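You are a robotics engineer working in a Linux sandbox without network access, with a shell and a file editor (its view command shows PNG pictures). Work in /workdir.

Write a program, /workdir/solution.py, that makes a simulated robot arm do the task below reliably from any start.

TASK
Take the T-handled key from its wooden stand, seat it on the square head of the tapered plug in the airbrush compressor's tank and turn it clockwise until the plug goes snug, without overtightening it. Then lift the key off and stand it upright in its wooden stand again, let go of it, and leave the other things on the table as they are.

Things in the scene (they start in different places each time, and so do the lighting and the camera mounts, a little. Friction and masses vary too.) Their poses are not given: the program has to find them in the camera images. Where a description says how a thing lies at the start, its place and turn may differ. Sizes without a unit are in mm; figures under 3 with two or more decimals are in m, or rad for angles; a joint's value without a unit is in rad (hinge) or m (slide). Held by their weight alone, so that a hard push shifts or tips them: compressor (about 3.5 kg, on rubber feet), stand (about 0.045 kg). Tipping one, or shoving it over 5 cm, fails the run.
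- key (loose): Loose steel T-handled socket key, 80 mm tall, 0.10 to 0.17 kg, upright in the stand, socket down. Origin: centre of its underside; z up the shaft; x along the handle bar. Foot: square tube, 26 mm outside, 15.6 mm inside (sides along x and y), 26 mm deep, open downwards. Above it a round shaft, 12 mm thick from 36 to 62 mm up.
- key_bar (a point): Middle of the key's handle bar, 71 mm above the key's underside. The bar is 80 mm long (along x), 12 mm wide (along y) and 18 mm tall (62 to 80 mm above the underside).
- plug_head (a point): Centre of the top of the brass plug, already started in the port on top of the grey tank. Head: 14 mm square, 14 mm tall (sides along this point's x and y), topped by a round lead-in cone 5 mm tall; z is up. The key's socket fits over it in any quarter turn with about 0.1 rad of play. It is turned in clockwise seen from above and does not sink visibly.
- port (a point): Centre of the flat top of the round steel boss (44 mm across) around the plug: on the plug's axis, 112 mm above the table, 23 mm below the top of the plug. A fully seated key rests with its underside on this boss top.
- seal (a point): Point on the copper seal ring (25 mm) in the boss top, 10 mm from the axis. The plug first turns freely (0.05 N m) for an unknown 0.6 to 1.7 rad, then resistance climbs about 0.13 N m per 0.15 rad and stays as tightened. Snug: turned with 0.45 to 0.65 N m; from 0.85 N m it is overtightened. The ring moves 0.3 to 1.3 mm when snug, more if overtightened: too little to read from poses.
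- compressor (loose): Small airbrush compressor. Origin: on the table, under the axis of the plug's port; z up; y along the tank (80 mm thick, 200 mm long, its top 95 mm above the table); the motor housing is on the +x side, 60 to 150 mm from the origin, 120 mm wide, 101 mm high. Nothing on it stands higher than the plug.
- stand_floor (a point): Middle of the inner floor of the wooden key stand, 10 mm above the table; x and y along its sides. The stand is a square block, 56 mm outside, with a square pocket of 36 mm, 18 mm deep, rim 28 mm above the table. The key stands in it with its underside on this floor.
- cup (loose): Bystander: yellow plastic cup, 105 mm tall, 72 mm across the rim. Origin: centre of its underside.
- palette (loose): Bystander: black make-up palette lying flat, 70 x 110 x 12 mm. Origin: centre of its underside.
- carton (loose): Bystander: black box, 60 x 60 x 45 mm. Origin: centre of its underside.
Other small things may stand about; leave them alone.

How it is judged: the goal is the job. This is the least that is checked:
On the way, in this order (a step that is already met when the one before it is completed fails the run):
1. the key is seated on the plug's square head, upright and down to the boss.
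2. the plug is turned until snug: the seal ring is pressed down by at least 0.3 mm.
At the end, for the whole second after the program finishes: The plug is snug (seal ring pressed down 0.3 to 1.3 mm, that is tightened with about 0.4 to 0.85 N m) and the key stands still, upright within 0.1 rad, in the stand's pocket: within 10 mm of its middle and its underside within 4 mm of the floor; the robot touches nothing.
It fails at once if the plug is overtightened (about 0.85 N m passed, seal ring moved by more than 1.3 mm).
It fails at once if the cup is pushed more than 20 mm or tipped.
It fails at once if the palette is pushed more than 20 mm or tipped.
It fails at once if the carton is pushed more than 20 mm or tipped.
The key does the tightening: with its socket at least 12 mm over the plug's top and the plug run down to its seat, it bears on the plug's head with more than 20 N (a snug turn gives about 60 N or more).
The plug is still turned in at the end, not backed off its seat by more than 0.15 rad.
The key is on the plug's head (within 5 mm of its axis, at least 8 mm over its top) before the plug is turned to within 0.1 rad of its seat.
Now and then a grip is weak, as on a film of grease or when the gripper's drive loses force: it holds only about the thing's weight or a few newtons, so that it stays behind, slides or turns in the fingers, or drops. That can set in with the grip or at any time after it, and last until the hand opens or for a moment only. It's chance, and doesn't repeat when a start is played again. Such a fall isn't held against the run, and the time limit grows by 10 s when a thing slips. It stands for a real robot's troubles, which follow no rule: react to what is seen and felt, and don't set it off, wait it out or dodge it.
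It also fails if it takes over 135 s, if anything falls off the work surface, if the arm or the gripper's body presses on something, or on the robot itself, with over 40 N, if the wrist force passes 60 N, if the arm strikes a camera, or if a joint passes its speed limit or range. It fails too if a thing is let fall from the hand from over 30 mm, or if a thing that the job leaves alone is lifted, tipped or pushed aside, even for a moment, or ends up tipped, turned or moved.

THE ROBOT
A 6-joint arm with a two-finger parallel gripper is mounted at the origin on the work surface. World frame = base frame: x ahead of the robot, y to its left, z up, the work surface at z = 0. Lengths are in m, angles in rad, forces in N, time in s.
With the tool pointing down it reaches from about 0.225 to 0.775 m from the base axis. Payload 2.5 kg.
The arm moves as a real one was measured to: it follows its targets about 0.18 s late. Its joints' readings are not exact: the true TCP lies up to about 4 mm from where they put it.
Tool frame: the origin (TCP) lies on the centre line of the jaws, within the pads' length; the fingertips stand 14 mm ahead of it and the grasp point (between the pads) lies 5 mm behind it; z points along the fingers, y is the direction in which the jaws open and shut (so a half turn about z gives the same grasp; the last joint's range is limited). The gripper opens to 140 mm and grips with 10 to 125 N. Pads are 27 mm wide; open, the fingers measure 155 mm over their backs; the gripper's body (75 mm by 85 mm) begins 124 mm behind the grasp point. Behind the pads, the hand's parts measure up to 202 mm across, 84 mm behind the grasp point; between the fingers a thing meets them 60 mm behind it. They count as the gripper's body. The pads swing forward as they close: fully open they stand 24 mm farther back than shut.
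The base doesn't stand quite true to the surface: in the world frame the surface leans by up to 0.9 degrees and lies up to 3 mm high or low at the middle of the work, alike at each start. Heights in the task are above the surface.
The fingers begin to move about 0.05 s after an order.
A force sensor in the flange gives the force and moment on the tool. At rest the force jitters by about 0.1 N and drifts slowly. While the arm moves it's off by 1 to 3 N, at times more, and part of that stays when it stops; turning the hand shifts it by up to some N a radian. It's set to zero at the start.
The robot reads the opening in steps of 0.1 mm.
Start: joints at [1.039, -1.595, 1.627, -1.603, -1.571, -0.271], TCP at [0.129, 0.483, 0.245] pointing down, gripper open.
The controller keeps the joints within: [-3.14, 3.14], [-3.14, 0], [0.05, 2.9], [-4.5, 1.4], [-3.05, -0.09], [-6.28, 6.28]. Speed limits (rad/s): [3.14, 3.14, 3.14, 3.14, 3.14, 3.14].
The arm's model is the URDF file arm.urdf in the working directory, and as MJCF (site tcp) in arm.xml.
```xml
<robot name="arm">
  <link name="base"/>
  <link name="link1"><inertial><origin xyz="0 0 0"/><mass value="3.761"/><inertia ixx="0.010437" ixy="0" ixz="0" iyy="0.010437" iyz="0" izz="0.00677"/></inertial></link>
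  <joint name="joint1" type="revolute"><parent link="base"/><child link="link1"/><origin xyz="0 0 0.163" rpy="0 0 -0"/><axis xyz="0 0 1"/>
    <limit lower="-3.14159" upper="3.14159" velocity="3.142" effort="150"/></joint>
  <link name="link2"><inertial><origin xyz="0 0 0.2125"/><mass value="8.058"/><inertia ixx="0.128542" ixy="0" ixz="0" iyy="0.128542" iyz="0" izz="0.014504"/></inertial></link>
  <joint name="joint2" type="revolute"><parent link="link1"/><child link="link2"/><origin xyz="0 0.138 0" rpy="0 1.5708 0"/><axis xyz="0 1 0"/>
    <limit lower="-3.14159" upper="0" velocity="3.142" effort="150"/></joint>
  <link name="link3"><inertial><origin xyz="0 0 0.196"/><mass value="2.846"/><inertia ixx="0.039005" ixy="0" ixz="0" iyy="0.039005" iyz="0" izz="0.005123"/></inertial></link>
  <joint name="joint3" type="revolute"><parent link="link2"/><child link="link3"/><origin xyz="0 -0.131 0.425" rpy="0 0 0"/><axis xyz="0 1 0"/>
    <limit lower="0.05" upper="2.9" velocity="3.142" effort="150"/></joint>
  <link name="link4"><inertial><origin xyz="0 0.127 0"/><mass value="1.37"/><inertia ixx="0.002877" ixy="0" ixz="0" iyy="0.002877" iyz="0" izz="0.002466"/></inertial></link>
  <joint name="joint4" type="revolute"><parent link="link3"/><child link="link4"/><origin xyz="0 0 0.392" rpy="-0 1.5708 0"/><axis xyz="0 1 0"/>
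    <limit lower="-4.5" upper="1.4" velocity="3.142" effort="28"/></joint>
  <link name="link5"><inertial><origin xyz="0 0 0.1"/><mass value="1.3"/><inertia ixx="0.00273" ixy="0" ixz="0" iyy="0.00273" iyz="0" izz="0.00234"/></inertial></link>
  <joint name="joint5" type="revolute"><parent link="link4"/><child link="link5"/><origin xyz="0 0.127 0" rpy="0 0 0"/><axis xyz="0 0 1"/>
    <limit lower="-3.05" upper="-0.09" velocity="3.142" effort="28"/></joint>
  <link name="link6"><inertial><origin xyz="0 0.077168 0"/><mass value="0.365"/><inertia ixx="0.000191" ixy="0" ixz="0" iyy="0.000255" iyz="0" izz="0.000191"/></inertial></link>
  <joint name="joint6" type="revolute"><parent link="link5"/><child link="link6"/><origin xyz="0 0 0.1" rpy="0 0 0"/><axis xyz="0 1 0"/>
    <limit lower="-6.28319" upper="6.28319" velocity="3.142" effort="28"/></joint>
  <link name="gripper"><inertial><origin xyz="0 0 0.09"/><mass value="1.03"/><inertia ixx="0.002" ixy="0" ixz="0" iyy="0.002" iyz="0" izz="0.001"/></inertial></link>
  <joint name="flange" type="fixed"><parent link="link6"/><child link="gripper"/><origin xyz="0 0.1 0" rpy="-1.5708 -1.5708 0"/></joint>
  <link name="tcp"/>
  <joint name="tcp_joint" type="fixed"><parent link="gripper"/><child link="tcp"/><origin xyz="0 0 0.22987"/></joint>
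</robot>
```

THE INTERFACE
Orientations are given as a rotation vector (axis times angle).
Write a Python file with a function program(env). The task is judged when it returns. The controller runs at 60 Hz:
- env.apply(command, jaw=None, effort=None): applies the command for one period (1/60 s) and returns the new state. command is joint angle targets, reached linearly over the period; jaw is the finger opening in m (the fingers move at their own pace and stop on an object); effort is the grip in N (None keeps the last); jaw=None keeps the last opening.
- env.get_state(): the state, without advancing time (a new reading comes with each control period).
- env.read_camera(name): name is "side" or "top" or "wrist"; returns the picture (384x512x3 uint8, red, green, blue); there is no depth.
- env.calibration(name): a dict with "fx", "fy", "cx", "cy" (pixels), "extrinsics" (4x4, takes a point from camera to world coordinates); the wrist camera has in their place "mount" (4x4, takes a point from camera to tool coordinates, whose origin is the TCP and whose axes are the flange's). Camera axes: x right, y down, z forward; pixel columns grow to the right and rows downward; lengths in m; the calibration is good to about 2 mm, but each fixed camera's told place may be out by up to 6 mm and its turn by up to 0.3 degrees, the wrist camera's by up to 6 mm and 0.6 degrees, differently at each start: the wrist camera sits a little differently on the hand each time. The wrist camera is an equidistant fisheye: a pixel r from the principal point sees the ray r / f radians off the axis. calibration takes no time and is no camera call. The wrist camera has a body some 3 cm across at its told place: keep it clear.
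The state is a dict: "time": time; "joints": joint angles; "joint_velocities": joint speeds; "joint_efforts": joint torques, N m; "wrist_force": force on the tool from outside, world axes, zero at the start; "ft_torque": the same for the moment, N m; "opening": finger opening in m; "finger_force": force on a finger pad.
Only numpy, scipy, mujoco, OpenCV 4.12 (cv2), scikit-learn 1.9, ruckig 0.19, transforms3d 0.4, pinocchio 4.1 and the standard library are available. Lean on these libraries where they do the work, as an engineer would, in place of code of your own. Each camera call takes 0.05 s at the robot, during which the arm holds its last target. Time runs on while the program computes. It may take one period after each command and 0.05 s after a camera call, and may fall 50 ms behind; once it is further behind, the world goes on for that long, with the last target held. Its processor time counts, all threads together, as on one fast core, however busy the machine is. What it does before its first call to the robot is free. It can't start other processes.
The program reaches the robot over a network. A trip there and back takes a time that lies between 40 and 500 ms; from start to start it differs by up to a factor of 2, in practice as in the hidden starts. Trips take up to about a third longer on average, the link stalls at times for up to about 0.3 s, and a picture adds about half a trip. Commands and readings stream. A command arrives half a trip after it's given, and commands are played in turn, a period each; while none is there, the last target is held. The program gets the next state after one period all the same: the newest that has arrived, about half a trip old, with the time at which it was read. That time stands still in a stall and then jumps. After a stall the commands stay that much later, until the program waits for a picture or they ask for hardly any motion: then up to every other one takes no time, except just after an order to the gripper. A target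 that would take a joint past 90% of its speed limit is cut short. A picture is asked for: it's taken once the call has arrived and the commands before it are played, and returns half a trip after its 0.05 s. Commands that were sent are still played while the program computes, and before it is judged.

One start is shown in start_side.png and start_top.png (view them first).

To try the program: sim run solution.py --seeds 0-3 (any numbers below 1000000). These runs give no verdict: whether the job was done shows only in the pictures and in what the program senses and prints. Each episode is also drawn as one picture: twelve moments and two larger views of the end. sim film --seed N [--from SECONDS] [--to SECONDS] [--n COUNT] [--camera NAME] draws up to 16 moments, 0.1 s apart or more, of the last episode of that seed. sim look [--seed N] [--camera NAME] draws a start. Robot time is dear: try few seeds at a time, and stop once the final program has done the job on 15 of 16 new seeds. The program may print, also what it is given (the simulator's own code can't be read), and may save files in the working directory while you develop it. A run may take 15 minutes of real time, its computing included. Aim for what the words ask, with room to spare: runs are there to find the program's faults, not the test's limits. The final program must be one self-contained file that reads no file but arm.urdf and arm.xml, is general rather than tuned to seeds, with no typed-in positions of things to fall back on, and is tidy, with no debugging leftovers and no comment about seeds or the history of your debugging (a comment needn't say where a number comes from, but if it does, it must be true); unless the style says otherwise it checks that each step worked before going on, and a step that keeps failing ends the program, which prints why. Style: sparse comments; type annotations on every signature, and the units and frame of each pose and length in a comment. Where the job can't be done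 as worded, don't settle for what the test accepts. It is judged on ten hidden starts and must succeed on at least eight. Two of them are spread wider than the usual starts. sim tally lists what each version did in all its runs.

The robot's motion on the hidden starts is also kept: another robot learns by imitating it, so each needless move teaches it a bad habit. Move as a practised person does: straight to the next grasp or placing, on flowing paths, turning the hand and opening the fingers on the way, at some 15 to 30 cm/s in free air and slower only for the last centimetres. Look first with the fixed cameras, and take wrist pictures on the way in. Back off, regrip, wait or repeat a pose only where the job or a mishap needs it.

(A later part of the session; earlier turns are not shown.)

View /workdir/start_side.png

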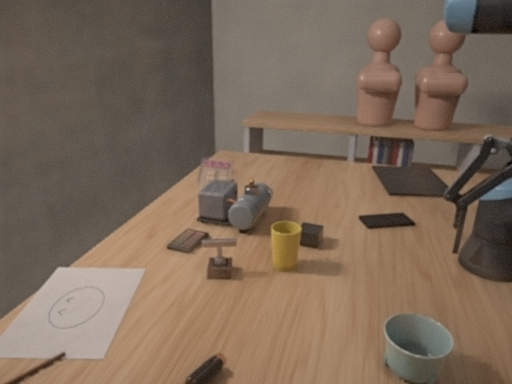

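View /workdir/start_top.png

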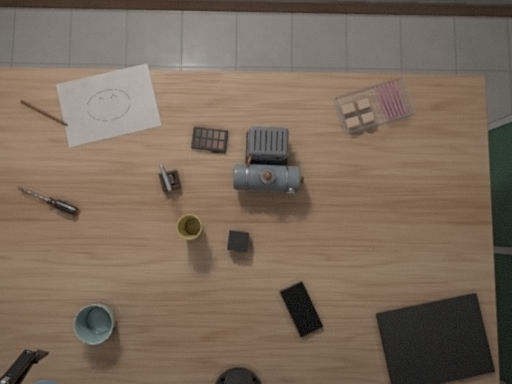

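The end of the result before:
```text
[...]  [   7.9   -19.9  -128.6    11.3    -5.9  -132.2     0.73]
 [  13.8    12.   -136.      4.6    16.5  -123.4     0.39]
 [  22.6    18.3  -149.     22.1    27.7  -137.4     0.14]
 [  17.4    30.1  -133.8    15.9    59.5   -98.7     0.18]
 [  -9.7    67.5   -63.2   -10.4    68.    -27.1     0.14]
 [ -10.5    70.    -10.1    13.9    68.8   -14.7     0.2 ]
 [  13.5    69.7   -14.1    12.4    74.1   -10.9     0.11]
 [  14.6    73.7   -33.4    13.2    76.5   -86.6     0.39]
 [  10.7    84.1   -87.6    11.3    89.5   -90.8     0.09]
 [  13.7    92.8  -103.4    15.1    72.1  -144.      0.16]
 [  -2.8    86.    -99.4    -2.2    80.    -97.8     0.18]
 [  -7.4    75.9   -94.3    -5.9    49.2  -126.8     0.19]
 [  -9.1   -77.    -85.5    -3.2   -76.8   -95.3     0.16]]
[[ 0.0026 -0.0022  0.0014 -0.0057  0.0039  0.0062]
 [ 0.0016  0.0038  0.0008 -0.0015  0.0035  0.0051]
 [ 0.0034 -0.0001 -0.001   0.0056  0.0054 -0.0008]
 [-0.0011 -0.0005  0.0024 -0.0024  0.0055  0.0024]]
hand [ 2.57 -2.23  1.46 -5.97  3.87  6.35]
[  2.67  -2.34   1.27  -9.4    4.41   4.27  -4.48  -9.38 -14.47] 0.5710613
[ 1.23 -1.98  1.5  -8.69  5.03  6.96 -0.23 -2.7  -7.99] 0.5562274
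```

```bash
cd /workdir; python - <<'E'
s=open('dev/hand.py').read()
s=s.replace("(645,573,740,578,.0,.0),(905,586,1012,590,.0,.0),","")
s=s.replace("a[[12*6+1,12*6+4]]","a[[10*6+1,10*6+4]]")
s=s.replace("""    for R in (20,14,9,5,3,2,2):
""","""    if p is None:
        P,Dv=pts(seg);a=np.arange(-.0075,.008,.0015);sh=np.stack(np.meshgrid(a,a,a[1::2]),-1).reshape(-1,3)
        v=View(cv2.GaussianBlur(g,(0,0),1.5),cal,M0,True);uv=v.project(P-sh[:,None]);t=v.project(P+Dv*1e-3)-v.project(P);t/=np.linalg.norm(t,axis=1)[:,None];n=np.c_[t[:,1],-t[:,0]]
        f=lambda q:cv2.remap(v.image,q[...,0].astype('f4'),q[...,1].astype('f4'),1,borderMode=cv2.BORDER_REPLICATE)
        p=np.r_[sh[np.clip(f(uv+3*n)-f(uv-3*n),-30,50).sum(1).argmax()],0,0,0]
    for R in (6,4,3,2,2):
""")
s=s.replace("fit(im,seg,ps[i])","fit(im,seg,None)").replace("p0=np.array([-.002,.002,0,0,0,0])","p0=np.array([.0026,-.0023,.0013,-.007,.004,.006])")
s=s.replace("""dv=seg0[:,1]-seg0[:,0];dv/=np.linalg.norm(dv,axis=1)[:,None]""","""dv=seg0[:,1]-seg0[:,0];rr=seg0.mean(1)-M0[:3,3];rr/=np.linalg.norm(rr,axis=1)[:,None];dv-=rr*(dv*rr).sum(1)[:,None];dv/=np.linalg.norm(dv,axis=1)[:,None]""")
s=s.replace("np.outer(dv[k],dv[k])/1e-3**2+np.eye(3)/0.01**2","np.outer(dv[k],dv[k])/1e-4**2+np.eye(3)/0.001**2").replace("range(4):\n        ms","range(5):\n        ms")
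open('dev/hand.py','w').write(s)
E
OMP_NUM_THREADS=1 python -c "
import numpy as np;np.set_printoptions(suppress=True,linewidth=150)
import runpy;runpy.run_path('dev/hand.py',run_name='__main__')
import pickle;seg,ps=pickle.load(open('data/hand.pkl','rb'));print(np.sort(np.linalg.norm(ps[:,:3],axis=1)).round(4)[::8],np.sort(np.linalg.norm(ps[:,3:],axis=1)).round(4)[7::8])
import sys;sys.path.insert(0,'dev');from infra import *;from plot import *;import glob
d=pickle.load(open(sorted(glob.glob('data/col*'))[-1],'rb'))
L=d['log'];t=np.array([l[2]['time'] for l in L]);g=lambda k:np.array([l[2][k] for l in L])
plot(t,[('e%d'%i,g('joint_efforts')[:,i]) for i in range(6)],'data/m2.png')
"
```

View /workdir/data/m2.png

```text
[[   9.   -90.2  -85.6    9.   -84.7  -84.5]
 [  13.5  -75.2  -67.4   13.5  -76.   -14.6]
 [  13.5  -75.   -12.7   13.5  -71.   -13.1]
 [  12.   -70.5  -12.3  -12.   -71.5  -10.5]
 [ -13.5  -71.9  -12.1  -13.5  -71.8  -65.7]
 [  17.5  -40.3 -118.9   17.5  -31.6 -129.8]
 [  19.5  -27.3 -133.9   19.5  -15.7 -147.2]
 [  19.5   17.5 -145.7   19.5   28.7 -133.7]
 [  17.5   33.1 -131.    17.5   65.8  -92.3]
 [ -13.5   70.6  -52.7  -13.5   69.8  -14.7]
 [ -12.    69.5  -13.3   12.    70.2  -12.1]
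 [  13.5   70.7  -13.    13.5   74.6  -12.7]
 [  13.5   75.1  -16.2   13.5   75.5  -75.2]
 [   9.    83.4  -84.3    9.    89.3  -86. ]
 [  13.5   96.9  -96.2   13.5   75.2 -140. ]
 [  -9.    86.9  -88.3   -9.    81.2  -86.6]
 [ -17.5   77.5  -88.5  -17.5   49.3 -121.7]
 [  -9.   -82.9  -86.5   -9.   -87.3  -88.1]]
0 0.1222875870316631 [0.18987981 0.19342784 0.19959614 0.21946338] [ 0.0009  0.0002 -0.0003 -0.0001 -0.0001  0.0003] [0.0025 0.0023 0.0026 0.0042 0.0046 0.0042] [0.0056 0.0053 0.0058 0.0112 0.0106 0.0101]
1 0.1141335533908598 [0.169403   0.17088931 0.17193082 0.20631874] [ 0.0006  0.0001 -0.0002 -0.0001  0.0001  0.0002] [0.0026 0.0023 0.0026 0.0042 0.0046 0.0042] [0.0055 0.0052 0.0058 0.0112 0.0106 0.0097]
2 0.11546507671827495 [0.17097472 0.17682214 0.18780979 0.19299285] [ 0.0004  0.0001 -0.0001 -0.0001  0.0001  0.0002] [0.0026 0.0023 0.0026 0.0042 0.0046 0.0042] [0.0053 0.0052 0.0056 0.011  0.0108 0.0096]
3 0.11426683166398613 [0.16737941 0.17925434 0.18774697 0.19364929] [ 0.0003  0.0001 -0.0001 -0.0001  0.      0.0001] [0.0026 0.0023 0.0026 0.0043 0.0046 0.0042] [0.0052 0.0052 0.0056 0.011  0.0107 0.0094]
4 0.11449265918374563 [0.1620691  0.16294736 0.17331524 0.18871509] [ 0.0002  0.0001 -0.0001 -0.      0.      0.0001] [0.0025 0.0023 0.0026 0.0043 0.0046 0.0042] [0.0051 0.0052 0.0055 0.0109 0.0107 0.0094]
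[[   7.6   -92.4   -83.      7.7   -87.2   -81.3     0.07]
 [  13.9   -76.6   -66.     13.7   -76.5   -14.1     0.18]
 [  13.6   -74.9   -12.8    13.5   -71.2   -12.6     0.09]
 [  12.1   -70.7   -12.7   -11.    -70.5   -13.5     0.08]
 [ -12.    -70.7   -14.8   -12.1   -70.7   -68.1     0.1 ]
 [  12.3   -45.5  -111.4    12.6   -36.3  -122.3     0.09]
 [  17.4   -28.8  -131.1    17.6   -17.1  -144.8     0.08]
 [  18.1    17.6  -143.6    18.1    28.6  -130.8     0.12]
 [  13.3    35.4  -122.6    13.     68.5   -84.6     0.16]
 [ -11.6    68.7   -57.1   -11.5    68.8   -18.5     0.14]
 [ -12.7    69.8   -11.1    12.5    69.1   -13.2     0.21]
 [  12.7    71.3   -10.8    12.6    75.1   -10.6     0.11]
 [  13.7    74.1   -18.     12.4    77.2   -71.4     0.3 ]
 [   8.8    84.3   -82.4     9.     90.    -84.6     0.09]
 [  12.6    97.4   -94.8    12.7    75.6  -138.8     0.14]
 [  -4.5    83.5   -94.4    -4.6    78.1   -92.3     0.09]
 [  -9.1    72.5   -96.9    -9.6    44.6  -129.8     0.18]
 [  -5.6   -79.    -91.1    -5.7   -83.6   -92.5     0.08]]
[[ 0.0032 -0.0031  0.0016 -0.0087  0.0018  0.0038]
 [ 0.0021  0.0038  0.0009 -0.0014  0.0023  0.0043]
 [ 0.004  -0.0008 -0.001   0.0042  0.0033 -0.0038]
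 [-0.0007 -0.001   0.0025 -0.0043  0.0042  0.001 ]]
[0.0022 0.0025 0.0027 0.0029 0.003  0.0033 0.0034 0.0039 0.004  0.0041 0.0043 0.0045 0.0046 0.0048 0.005  0.0051 0.0053 0.0055 0.0057 0.0057] [0.0043 0.0046 0.005  0.0056 0.0057 0.006  0.0063 0.0065 0.0068 0.0071 0.0073 0.0076 0.0082 0.0085 0.0089 0.0094 0.0096 0.0101 0.0106 0.0112]
```

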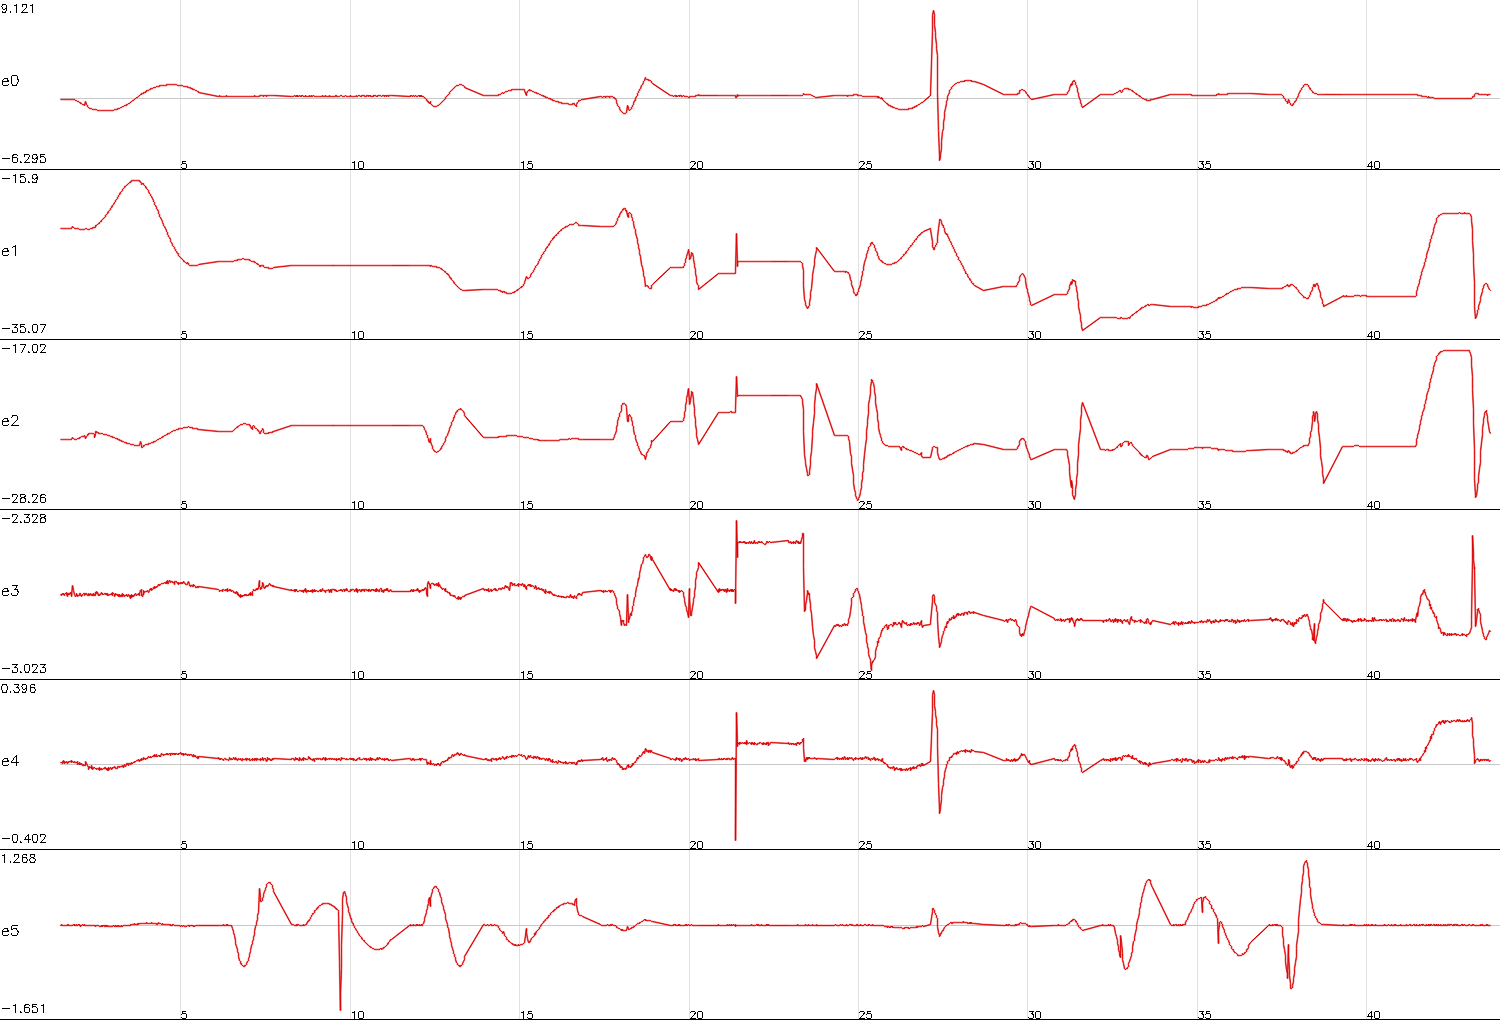

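```bash
cd /workdir; python -c "
import pickle,glob,cv2,numpy as np
d=pickle.load(open(sorted(glob.glob('data/col*'))[-1],'rb'))
P={p['tag']:p['im'].astype('f4') for p in d['pics']}
o=[]
for k,x,y in (('p0',239,162),('p1',239,173),('p4',242,164)):
    a=P[k][y-24:y+24,x-24:x+24];f=lambda m:cv2.resize(np.clip(m,0,255).astype('u1'),None,fx=9,fy=9,interpolation=cv2.INTER_NEAREST)
    g=lambda m:f(np.dstack([m]*3))
    o.append(np.hstack([f(a[...,::-1]),g((a[...,1]/a[...,0]-.5)*600),g(a[...,2]/a[...,0]*255),g((a[...,1]-a[...,2])*3)]))
cv2.imwrite('data/m.png',np.vstack(o))"
```

View /workdir/data/m.png

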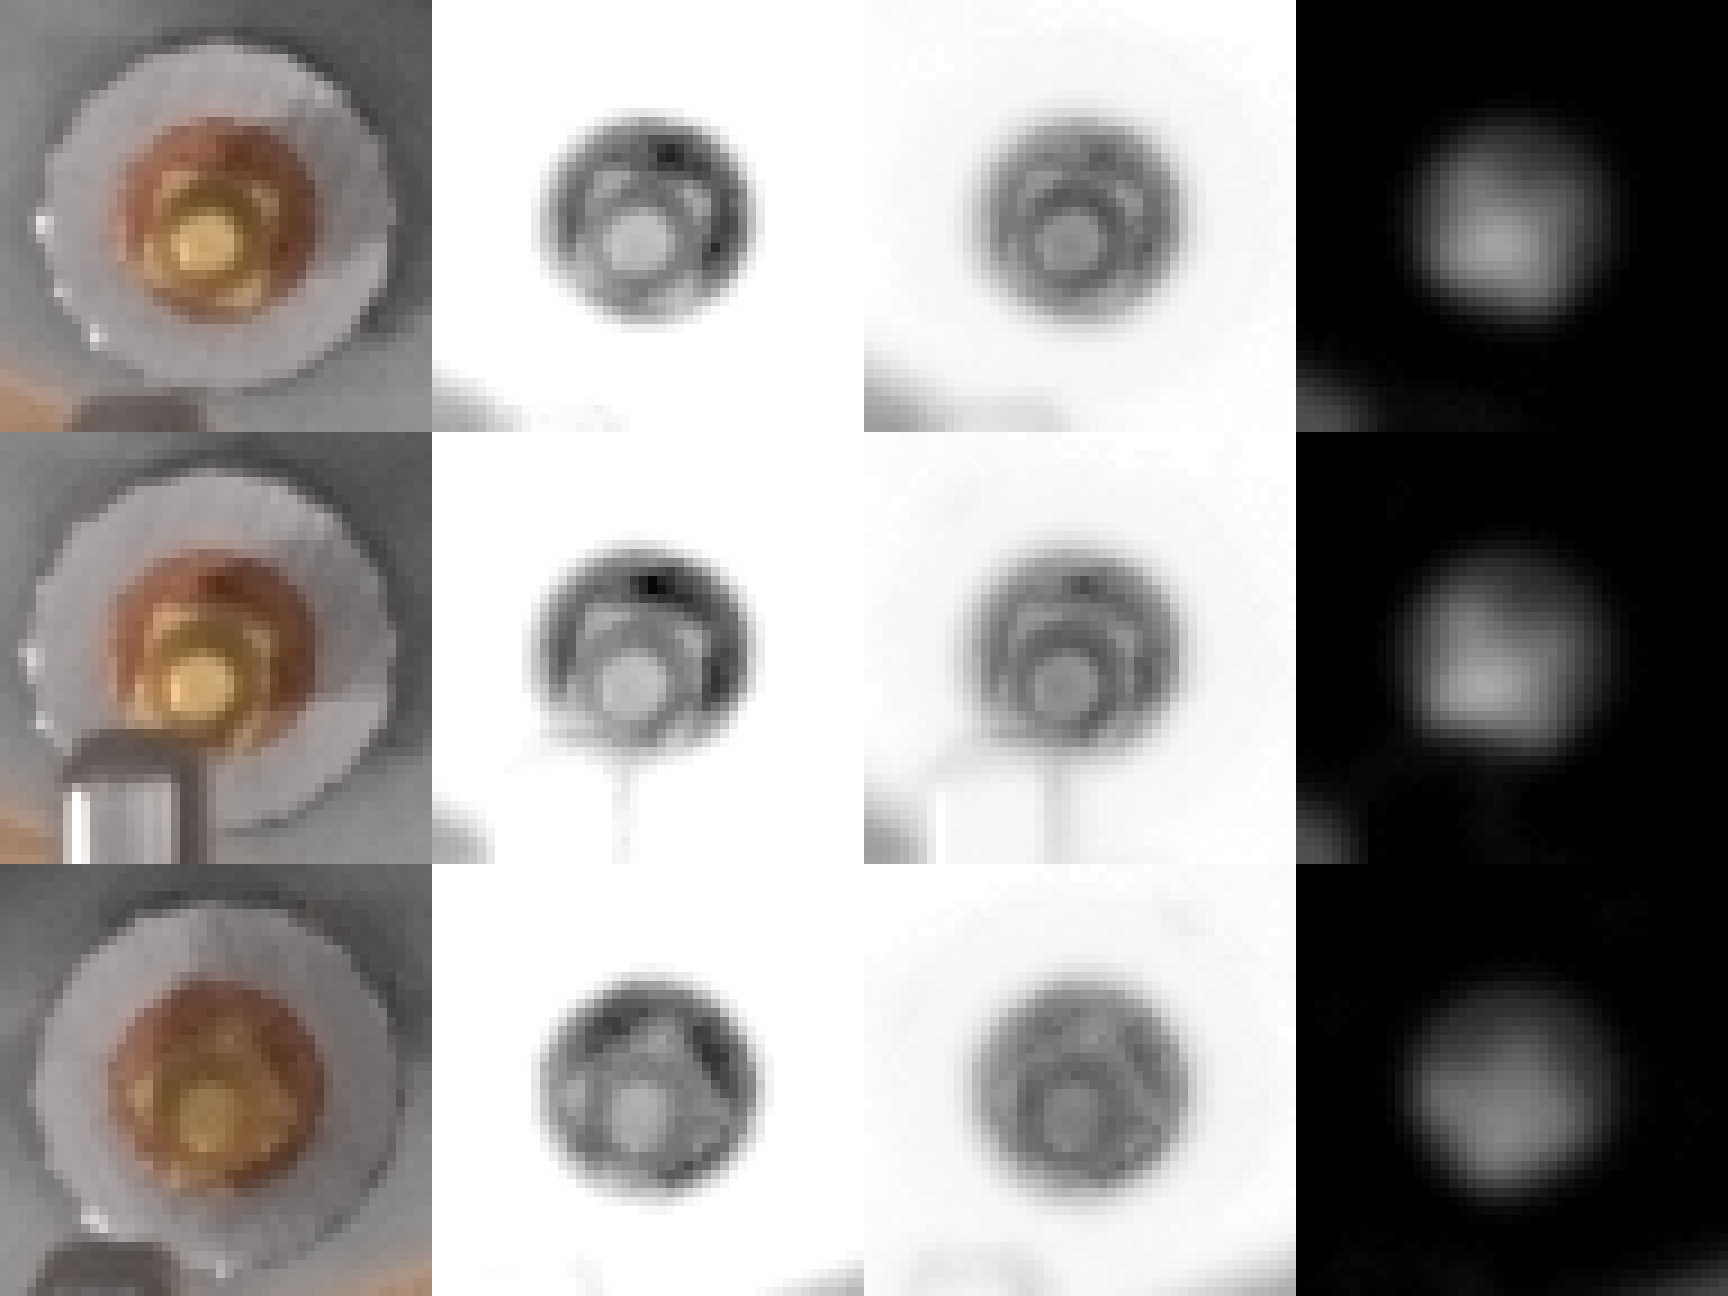

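```bash
cd /workdir; python - <<'E'
import pickle,numpy as np
seg,ps=pickle.load(open('data/hand.pkl','rb'))
rows=(seg*1e3).reshape(-1,6)+np.array([0,.55,0,0,.55,0])
txt="\n".join("    "+" ".join("[%s],"%", ".join("%.2f"%v for v in r) for r in rows[i:i+2]) for i in range(0,len(rows),2))
open('dev/see.py','w').write('''from __future__ import annotations

from dataclasses import dataclass
from itertools import product
from typing import Any, Callable

import cv2
import mujoco
import numpy as np
from scipy.optimize import least_squares
from scipy.spatial.transform import Rotation

Array = np.ndarray

# Heights in m: above the key's underside, and above the table.
BAR_TOP = 0.080
STAND_FLOOR, STAND_RIM, BOSS_TOP = 0.010, 0.028, 0.112
# Heights in m above the boss.
HEAD_FOOT, HEAD_SHOULDER, PLUG_TOP = 0.004, 0.018, 0.023

# Silhouette edges of the fully open hand, measured from wrist pictures: two end points
# each, mm in the tool frame, with the hand on the right of the edge in the picture.
HAND_EDGES = 1e-3 * np.array([
'''+txt+'''
]).reshape(-1, 2, 3)
''')
E
cat >> dev/see.py <<'E'


def frame(place: Array) -> Array:
    """4x4 pose(s) from (x, y, z in m, rotation vector in rad), in the frame of the input."""
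    pose = np.zeros(place.shape[:-1] + (4, 4))
    pose[..., :3, :3] = Rotation.from_rotvec(place[..., 3:]).as_matrix()
    pose[..., :3, 3] = place[..., :3]
    pose[..., 3, 3] = 1.0
    return pose


def moved(pose: Array, points: Array) -> Array:
    """Points (N x 3, m) taken from a pose's own frame to its parent frame."""
    return points @ np.swapaxes(pose[..., :3, :3], -1, -2) + pose[..., None, :3, 3]


def wrap(angle: float, period: float) -> float:
    return (angle + period / 2) % period - period / 2


def lookup(image: Array, pixels: Array) -> Array:
    pixels = pixels.astype(np.float32)
    return cv2.remap(image, pixels[..., 0], pixels[..., 1], cv2.INTER_LINEAR, borderMode=cv2.BORDER_REPLICATE)


@dataclass
class View:
    image: Array  # float RGB
    lens: dict[str, Any]
    pose: Array  # camera to the frame that points are given in, m
    fisheye: bool

    def project(self, points: Array) -> Array:
        p = (points - self.pose[:3, 3]) @ self.pose[:3, :3]
        radius = np.maximum(np.hypot(p[..., 0], p[..., 1]), 1e-9)
        scale = np.arctan2(radius, p[..., 2]) / radius if self.fisheye else 1 / p[..., 2]
        return p[..., :2] * scale[..., None] * [self.lens["fx"], self.lens["fy"]] + [self.lens["cx"], self.lens["cy"]]

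    def rays(self, pixels: Array) -> Array:
        """Viewing directions in the parent frame, scaled to 1 m of height."""
        p = (pixels - [self.lens["cx"], self.lens["cy"]]) / [self.lens["fx"], self.lens["fy"]]
        angle = np.maximum(np.linalg.norm(p, axis=-1, keepdims=True), 1e-9)
        depth = angle / np.tan(angle) if self.fisheye else np.ones_like(angle)
        rays = np.concatenate([p, depth], -1) @ self.pose[:3, :3].T
        return rays / rays[..., 2:]

    def plan(self, xy: Array, height: float) -> Array:
        """Colours seen at a grid of points (m, world) on a level plane."""
        return lookup(self.image, self.project(np.dstack([xy, np.full(xy.shape[:2], height)])))

    def brightness(self) -> Array:
        return cv2.GaussianBlur(self.image.mean(2), (0, 0), 0.6)

    def greyness(self) -> Array:
        """About zero on wood, lit or shaded, and positive on steel."""
        wood = np.median(self.image[::8, ::8].reshape(-1, 3), 0)
        return self.image[..., 2] - self.image[..., 0] * (wood[2] / wood[0])


def grid(centre: Array, half: float, step: float) -> Array:
    """Square grid of xy points (m) about a centre, in the centre's frame."""
    offsets = np.arange(-round(half / step), round(half / step) + 1) * step
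    return np.stack(np.meshgrid(offsets, offsets, indexing="ij"), -1) + centre[:2]


def outline(corners: list[tuple[float, float, float]]) -> Array:
    """Edges (N x 2 x 3) of a polygon whose corners (m, own frame) run clockwise seen from above."""
    return np.stack([corners, np.roll(corners, -1, 0)], 1).astype(float)


def fit_edges(view: View, channel: Array, edges: Array, guess: Array, spans: list[Array], sigma: Array,
              contrast: float) -> tuple[Array, float]:
    """Place a rigid edge model, darker inside, on a picture.

    Places are (m, rotation vector) in the view's parent frame; `spans` lists the offsets tried
    for each of the six numbers. Returns the place and the share of the outline that was found.
    """
    along = np.linspace(0, 1, 8)[:, None, None]
    points = (edges[:, 0] + along * (edges[:, 1] - edges[:, 0])).reshape(-1, 3)
    ahead = points + 1e-3 * np.tile(edges[:, 1] - edges[:, 0], (len(along), 1))

    def pixels(place: Array) -> Array:
        return view.project(moved(frame(place), points))

    def normals(place: Array) -> Array:
        tangent = view.project(moved(frame(place), ahead)) - pixels(place)
        return tangent[:, ::-1] * [1, -1] / np.linalg.norm(tangent, axis=1, keepdims=True)

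    tries = guess + np.array(list(product(*spans)))
    smooth, at, out = cv2.GaussianBlur(channel, (0, 0), 1.2), pixels(tries), 2.5 * normals(guess)
    place = tries[np.clip(lookup(smooth, at + out) - lookup(smooth, at - out), -2 * contrast, 3 * contrast).sum(1).argmax()]
    centre, rows = np.where([len(span) > 1 for span in spans], place, guess), np.arange(len(points))
    for reach in (5, 3, 2, 2):
        at, out = pixels(place), normals(place)
        offsets = np.arange(-reach - 0.5, reach + 0.51, 0.25)
        profile = lookup(channel, at[:, None] + out[:, None] * offsets[:, None])
        slope = profile[:, 4:] - profile[:, :-4]
        peak = np.clip(slope.argmax(1), 2, slope.shape[1] - 3)
        before, top, after = slope[rows, peak - 2], slope[rows, peak], slope[rows, peak + 2]
        shift = offsets[peak + 2] + np.clip(0.25 * (before - after) / np.minimum(before - 2 * top + after, -1e-6), -0.5, 0.5)
        weight = np.clip(top / contrast, 0, 1)
        for _ in range(3):
            near = pixels(place + np.vstack([np.zeros(6), 1e-6 * np.eye(6)]))
            miss = ((near[0] - at) * out).sum(1) - shift
            jacobian = ((near[1:] - near[0]) * out).sum(2) / 1e-6
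            trust = weight ** 2 / ((0.15 * reach) ** 2 + miss ** 2)
            place = place - np.linalg.solve((jacobian * trust) @ jacobian.T + np.diag(sigma ** -2.0),
                                            jacobian @ (trust * miss) + (place - centre) / sigma ** 2)
    return place, float(np.mean((abs(miss) < 1.0) & (weight > 0.3)))


def span(half: float, step: float) -> Array:
    return np.arange(-round(half / step), round(half / step) + 1) * step


STILL = np.zeros(1)


def true_mount(image: Array, lens: dict[str, Any]) -> tuple[Array, float]:
    """Wrist camera to tool frame (m), corrected by where the open fingers are seen."""
    view = View(image, lens, lens["mount"], True)
    shifts = [span(0.0075, 0.0015), span(0.0075, 0.0015), span(0.006, 0.003), STILL, STILL, STILL]
    place, found = fit_edges(view, view.brightness(), HAND_EDGES, np.zeros(6), shifts,
                             np.array([0.004] * 3 + [0.007] * 3), 15.0)
    return np.linalg.inv(frame(place)) @ lens["mount"], found


def fit_stand(view: View, guess: Array, reach: float, turn: float) -> tuple[Array, float]:
    """Stand's underside (x, y, z in m, yaw in rad; world) near a guess of the same."""
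    start = np.r_[guess[:3], 0, 0, guess[3]]
    camera = moved(np.linalg.inv(frame(start)), view.pose[None, :3, 3])[0]
    edges = outline([(0.028, 0.028, 0), (0.028, -0.028, 0), (-0.028, -0.028, 0), (-0.028, 0.028, 0)])
    for edge in edges:
        middle = edge.mean(0)
        edge[:] = middle + 0.85 * (edge - middle)
        edge[:, 2] = 0.0 if (camera - middle) @ middle > 0 else STAND_RIM
    shifts = [span(reach, 0.002), span(reach, 0.002), STILL, STILL, STILL, span(turn, 0.08)]
    place, found = fit_edges(view, 100 * np.log(cv2.GaussianBlur(view.image[..., 0], (0, 0), 0.6) + 20), edges, start, shifts,
                             np.array([0.01, 0.01, 0.003, 1e-5, 1e-5, 0.2]), 12.0)
    return place[[0, 1, 2, 5]], found


def fit_key(view: View, guess: Array, reach: float, turn: float) -> tuple[Array, float]:
    """Upright key's underside (x, y, z in m, yaw in rad; world) from the top of its bar."""
    edges = np.array([[(-0.034, 0.006), (0.034, 0.006)], [(0.040, 0.003), (0.040, -0.003)],
                      [(0.034, -0.006), (-0.034, -0.006)], [(-0.040, -0.003), (-0.040, 0.003)]])
    edges = np.dstack([edges, np.full((4, 2), BAR_TOP - 0.001)])
    shifts = [span(reach, 0.002), span(reach, 0.002), STILL, STILL, STILL, span(turn, 0.06)]
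    place, found = fit_edges(view, -cv2.GaussianBlur(view.greyness(), (0, 0), 0.6), edges, np.r_[guess[:3], 0, 0, guess[3]], shifts,
                             np.array([0.01, 0.01, 0.003, 1e-5, 1e-5, 0.2]), 5.0)
    return place[[0, 1, 2, 5]], found


def ring_mean(image: Array, inner: float, outer: float, step: float) -> Array:
    radius = np.linalg.norm(grid(np.zeros(2), outer, step), axis=-1)
    kernel = ((radius >= inner) & (radius <= outer)).astype(np.float32)
    return cv2.filter2D(image, -1, kernel / kernel.sum(), borderType=cv2.BORDER_REPLICATE)


def fit_port(view: View, guess: Array) -> tuple[Array, float]:
    """Boss top's centre and the head's yaw (x, y, z in m, rad; world), and how clearly the square shows."""
    xy = grid(guess, 0.05, 0.001)
    colours = view.plan(xy, guess[2] + 0.005) + 10
    warmth = np.log(colours[..., 0] / colours[..., 2])
    spot = ring_mean(warmth, 0, 0.011, 0.001) - 2 * ring_mean(warmth, 0.016, 0.024, 0.001)
    centre = np.r_[xy.reshape(-1, 2)[spot.argmax()], guess[2]]

    middle = np.round(view.project(centre + [0, 0, 0.005]))
    pixels = grid(middle, 24, 1.0)
    rays = view.rays(pixels)[..., :2]
    seen = cv2.cvtColor(lookup(view.image, pixels), cv2.COLOR_RGB2YCrCb)
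    pixel = (view.pose[2, 3] - centre[2]) / view.lens["fx"]

    def offsets(port: Array, height: float) -> Array:
        return view.pose[:2, 3] + rays * (port[2] + height - view.pose[2, 3]) - port[:2]

    def cover(distance: Array) -> Array:
        return np.clip(0.5 - distance / (1.6 * pixel), 0, 1)

    def disc(port: Array, height: float, radius: float) -> Array:
        return cover(np.linalg.norm(offsets(port, height), axis=-1) - radius)

    def square(port: Array, height: float) -> Array:
        c, s = np.cos(port[3]), np.sin(port[3])
        return cover(abs(offsets(port, height) @ [[c, -s], [s, c]]) - 0.007).prod(-1)

    used = np.linalg.norm(offsets(centre, 0.0), axis=-1) < 0.018
    slopes = offsets(centre, 0.005) / 0.01

    def misfit(port: Array) -> Array:
        """Picture minus a drawing of the plug whose parts take their best-fitting colours."""
        parts = [disc(port, 0.0, 0.0125), np.maximum(square(port, HEAD_FOOT), square(port, 0.011)),
                 square(port, HEAD_SHOULDER), disc(port, HEAD_SHOULDER, 0.007), disc(port, PLUG_TOP, 0.004)]
        free, layers = np.ones(used.shape), []
        for part in parts[::-1]:
            layers.append(free * part)
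            free = free * (1 - part)
        layers.append(free)
        layers += [layers[i] * slopes[..., k] for i in (1, 4, 5) for k in (0, 1)]
        sharp = np.dstack(layers)
        errors = []
        for drawing, channels, gain in ((sharp, [0], 0.15), (cv2.GaussianBlur(sharp, (0, 0), 1.7), [1, 2], 0.5)):
            a, b = drawing[used], seen[used][:, channels]
            errors.append(gain * (b - a @ np.linalg.solve(a.T @ a + 1e-3 * np.eye(a.shape[1]), a.T @ b)).ravel())
        return np.concatenate(errors)

    def refine(port: Array) -> Array:
        fit = least_squares(lambda p: misfit(np.r_[p[:2], port[2], p[2]]), port[[0, 1, 3]], loss="soft_l1",
                            x_scale=[0.001, 0.001, 0.1], max_nfev=5)
        return np.r_[fit.x[:2], port[2], fit.x[2]]

    port = refine(np.r_[centre, 0.0])
    yaws = np.linspace(0, np.pi / 2, 10, endpoint=False)
    costs = np.array([np.sum(misfit(np.r_[port[:3], yaw]) ** 2) for yaw in yaws])
    port = refine(np.r_[port[:3], yaws[costs.argmin()]])
    turns = -np.linspace(0, 2 * np.pi, 16, endpoint=False)
    rim = outline([(0.022 * np.cos(a), 0.022 * np.sin(a), 0) for a in turns])
    place, found = fit_edges(view, -view.brightness(), rim, np.r_[port[:3], 0, 0, 0], [STILL] * 6,
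                             np.array([0.01, 0.01, 0.01, 1e-5, 1e-5, 1e-5]), 10.0)
    return port, float(costs.max() / costs.min()), place[:3], found
E
cat > dev/t1.py <<'E'
import sys;sys.path.insert(0,'/workdir/dev')
from see import *
from infra import fk
import pickle,glob,time
np.set_printoptions(suppress=True,linewidth=150,precision=2)
for f in sorted(glob.glob('data/col*')):
    d=pickle.load(open(f,'rb'));t=time.time()
    M,fo=true_mount(d['pics'][0]['im'].astype('f4'),d['cal']);print(f,(M[:3,3]-d['cal']['mount'][:3,3])*1e3,fo,time.time()-t)
    for p in d['pics'][1:]:
        v=View(p['im'].astype('f4'),d['cal'],fk(p['st']['joints'])@M,True);t=time.time()
        if p['tag'][0]=='k':
            s,a=fit_stand(v,np.r_[d['key'][:2],0,d['key'][2]],0.02,0.4);k,b=fit_key(v,np.r_[s[:2],s[2]+.01,d['key'][2]],0.008,0.3)
            print(p['tag'],s*1e3,'%.2f'%a,k*1e3,'%.2f'%b,'%.3f'%(time.time()-t))
        if p['tag'][0]=='p':
            q,c,b,fo=fit_port(v,np.r_[d['plug'],.112]);q[3]=wrap(q[3],np.pi/2);print(p['tag'],q*1e3,'%.2f'%c,b*1e3,'%.2f'%fo,'%.3f'%(time.time()-t))
E
OMP_NUM_THREADS=1 python dev/t1.py
```

```text
data/col_1799213830.pkl [ 3.24 -2.58  1.63] 0.9791666666666666 0.016324758529663086
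k0 [495.74 155.19  -5.91 262.55] 0.84 [492.68 158.58  -8.27 376.69] 0.75 0.023
k1 [495.82 153.81  -8.45 269.35] 0.81 [496.29 154.78   0.55 372.93] 0.53 0.026
k2 [501.69 141.99   1.6  376.51] 0.50 [496.06 157.12   3.47 358.57] 0.72 0.022
k3 [500.72 142.02  -1.72 365.67] 0.69 [501.41 154.27   4.6  165.31] 0.34 0.018
k4 [495.36 153.99  -5.91 265.27] 0.75 [495.06 155.22  -2.98 399.82] 0.59 0.018
k5 [494.8  154.94  -8.29 267.51] 0.88 [492.4  158.68  -7.08 380.36] 0.84 0.020
k6 [494.3  155.14  -8.67 268.14] 0.78 [492.71 158.84  -4.91 383.46] 0.81 0.020
p0 [ 514.66 -271.11  112.   -250.86] 1.29 [ 513.59 -270.94  102.74] 0.98 0.060
p1 [ 514.8  -270.83  112.   -284.2 ] 1.14 [ 513.38 -270.57  103.11] 0.87 0.053
p2 [ 521.81 -274.48  112.     15.73] 1.13 [ 510.37 -270.99   91.92] 0.66 0.054
p3 [ 572.9  -229.39  112.     34.45] 1.06 [ 569.44 -225.5   115.95] 0.05 0.053
p4 [ 514.86 -270.91  112.   -251.54] 1.16 [ 514.24 -270.16  103.88] 0.74 0.053
p5 [ 515.63 -271.62  112.   -313.91] 1.07 [ 513.49 -270.71  105.64] 0.75 0.054
```

```bash
cd /workdir; cat > dev/draw.py <<'E'
import numpy as np,cv2
from see import frame,moved
def box(x,y,z): return [(x,y,z),(x,-y,z),(-x,-y,z),(-x,y,z)]
def tile(v,centre,polys,half=60,k=4,img=None):
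    c=np.round(v.project(np.array(centre))).astype(int);im=v.image if img is None else np.dstack([img]*3)
    A=np.array([[k,0,-(c[0]-half)*k],[0,k,-(c[1]-half)*k]],float)
    o=cv2.warpAffine(np.clip(im[...,::-1],0,255).astype('u1'),A,(2*half*k,)*2,flags=cv2.INTER_CUBIC)
    for T,P,col in polys:
        uv=v.project(moved(T,np.array(P,float)))@A[:,:2].T+A[:,2];cv2.polylines(o,[np.round(uv*16).astype('i4')],True,col,1,cv2.LINE_AA,4)
    return o
def T4(p): return frame(np.r_[p[:3],0,0,p[3]])
def sheet(ts,path,n=4):
    ts=list(ts)
    while len(ts)%n: ts.append(ts[0]*0)
    cv2.imwrite(path,np.vstack([np.hstack(ts[i:i+n]) for i in range(0,len(ts),n)]))
E
cat > dev/t2.py <<'E'
exec(open('dev/t1.py').read().split('for f in')[0])
from draw import *
d=pickle.load(open(sorted(glob.glob('data/col*'))[0],'rb'));M,fo=true_mount(d['pics'][0]['im'].astype('f4'),d['cal']);ts=[];t2=[]
for p in d['pics'][1:]:
    v=View(p['im'].astype('f4'),d['cal'],fk(p['st']['joints'])@M,True)
    if p['tag'] in('k0','k1','k4','k5'):
        s,a=fit_stand(v,np.r_[d['key'][:2],0,d['key'][2]],0.02,0.4);k,b=fit_key(v,np.r_[s[:2],s[2]+.01,d['key'][2]],0.008,0.3)
        pl=[(T4(s),box(.028,.028,.028),(0,255,0)),(T4(s),box(.028,.028,0),(0,255,255)),(T4(k),box(.04,.006,.08),(0,0,255))]
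        ts.append(tile(v,s[:3]+[0,0,.06],pl));t2.append(tile(v,s[:3]+[0,0,.06],[],img=v.greyness()*3+50))
sheet(ts+t2,'data/m.png')
E
python dev/t2.py
```

View /workdir/data/m.png

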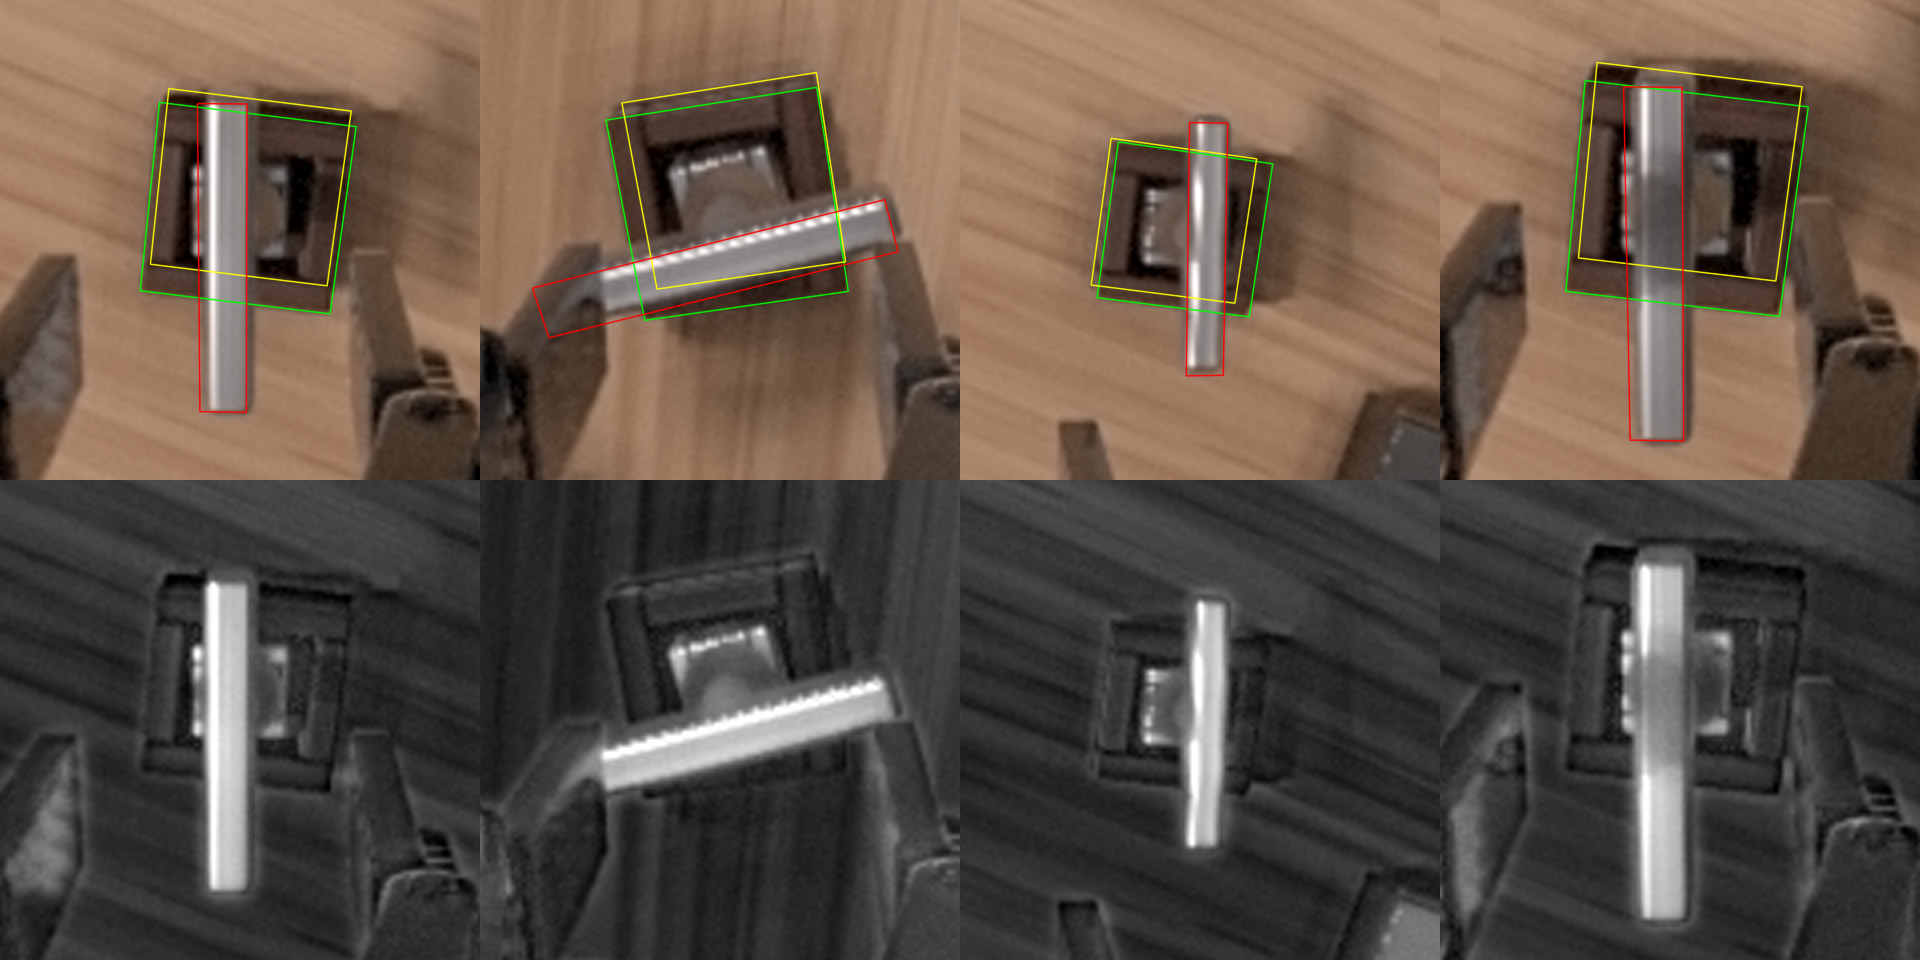

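```bash
cd /workdir; python - <<'E'
s=open('dev/see.py').read()
s=s.replace("""np.array([[(-0.034, 0.006), (0.034, 0.006)], [(0.040, 0.003), (0.040, -0.003)],
                      [(0.034, -0.006), (-0.034, -0.006)], [(-0.040, -0.003), (-0.040, 0.003)]])""","""np.array([[(-0.035, 0.005), (0.035, 0.005)], [(0.039, 0.003), (0.039, -0.003)],
                      [(0.035, -0.005), (-0.035, -0.005)], [(-0.039, -0.003), (-0.039, 0.003)]])""").replace("BAR_TOP - 0.001","BAR_TOP")
s=s.replace("100 * np.log(cv2.GaussianBlur(view.image[..., 0], (0, 0), 0.6) + 20)","cv2.GaussianBlur(view.image[..., 0], (0, 0), 0.6)")
s=s.replace("(0.022 * np.cos(a), 0.022 * np.sin(a), 0)","(0.0214 * np.cos(a), 0.0214 * np.sin(a), 0)")
open('dev/see.py','w').write(s)
E
OMP_NUM_THREADS=1 python dev/t1.py
cat > dev/col.py <<'E'
import sys;sys.path.insert(0,'/workdir/dev')
from infra import *
import det,pickle,time
from see import *
def program(env):
    a=Arm(env);im=env.read_camera('top');cal=env.calibration('top');wc=env.calibration('wrist')
    plug,_,_,key,_,_=det.survey(det.View(im,cal,cal['extrinsics'],False));print(plug,key)
    y=key[2]=(key[2]+np.pi/2)%np.pi-np.pi/2
    a.pic('start',0);M,_=true_mount(a.pics[0]['im'].astype('f4'),wc)
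    view=lambda:View(a.pics[-1]['im'].astype('f4'),wc,fk(a.pics[-1]['st']['joints'])@M,True)
    a.move([key[0],key[1],0.22,y+1.4],0.3,jaw=0.045);a.pic('k1',.2)
    a.move([key[0],key[1],0.22,y-1.4]);a.pic('k2',.2)
    a.move([key[0]-0.05,key[1]+0.05,0.2,y]);a.pic('k4',.2)
    a.move([key[0],key[1],0.125,y]);a.pic('k0',.2)
    s,f=fit_stand(view(),np.r_[key[:2],0,y],0.02,0.4);k,g=fit_key(view(),np.r_[s[:2],s[2]+.01,y],0.008,0.3);print(s,f,k,g)
    a.move([k[0],k[1],k[2]+0.06,k[3]]);a.wait(.2);a.wait(0.8,0.0,50)
    a.move([k[0],k[1],0.225,k[3]]);a.pic('g1',.2)
    a.move([plug[0]-0.02,plug[1]+0.1,0.24,-0.9],0.3);a.pic('p1',.2)
    a.move([plug[0]-0.03,plug[1]-0.07,0.24,1.3],0.3);a.pic('p2',.2)
    a.move([plug[0]-0.05*np.cos(.4),plug[1]-0.05*np.sin(.4),0.215,0.4]);a.pic('p0',.2)
    q,c,b,fo=fit_port(view(),np.r_[plug,.112]);q,c,b,fo=fit_port(view(),b);print(q,c,b,fo)
    y=0.4+wrap(q[3]-0.4,np.pi/2)
    a.move([q[0],q[1],q[2]+.06+.03,y]);a.wait(.5)
    f0=a.st['wrist_force'].copy();t0=a.st['ft_torque'].copy()
    while a.st['wrist_force'][2]-f0[2]<8 and a.p[2]>q[2]+.05: a.step(a.p-[0,0,0.004/60,0])
    a.wait(.5);z=fk(a.st['joints'])[2,3];print('stop above boss',z-q[2]-.06,a.st['wrist_force']-f0,(a.st['ft_torque']-t0))
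    a.move([a.p[0],a.p[1],z+.0008,y]);a.wait(.3)
    if z-q[2]-.06<.008:
        while abs(a.st['ft_torque'][2]-t0[2])<.42 and a.p[3]>y-2.6 and np.linalg.norm(a.st['ft_torque'][:2]-t0[:2])<6: a.step(a.p-[0,0,0,.35/60])
        a.wait(1);a.move(a.p+[0,0,0,.15]);a.wait(.5)
    a.move(a.p+[0,0,.04,0],.05);a.wait(.5)
    pickle.dump(dict(top=im,topcal=cal,cal=wc,pics=a.pics,log=a.log,plug=plug,key=key),open('data/col_%d.pkl'%(time.time()*100),'wb'))
E
sim run dev/col.py --seeds 1-3
```

```text
data/col_1799213830.pkl [ 3.24 -2.58  1.63] 0.9791666666666666 0.018768310546875
k0 [495.69 155.25  -5.25 265.89] 0.84 [494.99 158.13  -2.41 375.73] 1.00 0.030
k1 [495.94 154.01  -7.09 271.98] 0.84 [497.3  154.8   -5.8  377.84] 0.75 0.019
k2 [502.24 142.82   0.6  379.33] 0.53 [496.69 156.71   8.55 401.43] 0.75 0.019
k3 [500.66 142.08  -0.29 363.66] 0.66 [500.17 156.12   4.74 237.83] 0.62 0.018
k4 [495.53 154.25  -4.44 264.18] 0.69 [496.24 154.89  -6.81 366.67] 0.97 0.019
k5 [495.06 155.06  -7.34 269.14] 0.91 [494.78 158.26  -2.07 379.39] 0.78 0.018
k6 [494.6  155.22  -7.64 267.97] 0.78 [495.07 158.45  -0.73 385.11] 0.81 0.018
p0 [ 514.66 -271.11  112.   -250.86] 1.29 [ 514.77 -271.26  112.14] 0.98 0.070
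p1 [ 514.8  -270.83  112.   -284.2 ] 1.14 [ 514.84 -270.92  112.07] 0.87 0.058
p2 [ 521.81 -274.48  112.     15.73] 1.13 [ 512.37 -271.33  100.02] 0.66 0.057
p3 [ 572.9  -229.39  112.     34.45] 1.06 [ 570.9  -226.45  113.75] 0.06 0.056
p4 [ 514.86 -270.91  112.   -251.54] 1.16 [ 514.92 -271.13  112.27] 0.73 0.052
p5 [ 515.63 -271.62  112.   -313.91] 1.07 [ 514.91 -271.04  113.58] 0.75 0.059
seed 1: ran (45.19 s, 0.68 s of it while the program computed)
  peaks (forces smoothed over 0.04 s; joint_speed as a share of its limit): {'wrist_N': 20.35, 'joint_speed': 0.64}
  printed:
    [0.549 0.226] [ 0.501      -0.266       3.01069296]
    [ 0.50192477 -0.27428313 -0.00447672 -0.12289845] 0.8125 [ 0.50003758 -0.27095147  0.00442149 -0.16688388] 0.8125
    [0.55190146 0.22147615 0.1060114  1.40984957] 1.205395322151355 [0.55185679 0.22147565 0.1059714 ] 0.96875
    stop above boss -0.005545918773315936 [-5.01309342 -0.25733177 21.59122131] [-0.22739198  1.64367685 -0.02800197]
seed 2: ran (47.24 s, 0.67 s of it while the program computed)
  peaks (forces smoothed over 0.04 s; joint_speed as a share of its limit): {'wrist_N': 29.52, 'joint_speed': 0.65}
  printed:
    [ 0.57  -0.191] [0.447      0.325      2.61799388]
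    [ 0.43567781  0.32109234 -0.00953228 -0.54297508] 0.78125 [ 0.43516173  0.32386832 -0.00685074 -0.54792024] 0.875
    [ 0.56230801 -0.19337629  0.1079155  -0.04249153] 1.4360575804206748 [ 0.56263824 -0.19366068  0.10779125] 0.9296875
    stop above boss -0.0067582712294178005 [-6.67266691  2.98068324 25.07735646] [ 0.93405074  2.1957945  -0.0212187 ]
seed 3: ran (47.6 s, 0.64 s of it while the program computed)
  peaks (forces smoothed over 0.04 s; joint_speed as a share of its limit): {'wrist_N': 11.94, 'joint_speed': 0.66}
  printed:
    [0.573 0.142] [ 0.438      -0.338       2.74889357]
    [ 0.43436963 -0.32999333 -0.00367121 -0.41619191] 0.875 [ 0.43274365 -0.3264019   0.00184699 -0.42315326] 0.84375
    [0.56949273 0.14406707 0.10740606 0.1572408 ] 1.382421135208169 [0.56922673 0.14367467 0.10758724] 0.9921875
    stop above boss -0.009220946917495532 [-5.19803635 -0.07042775 12.57788979] [-0.11220138  1.52155462 -0.00479176]
seed 1 drawn, picture: /workdir/pics/film_6_1.png
seed 2 drawn, picture: /workdir/pics/film_6_2.png
seed 3 drawn, picture: /workdir/pics/film_6_3.png
3 run
```

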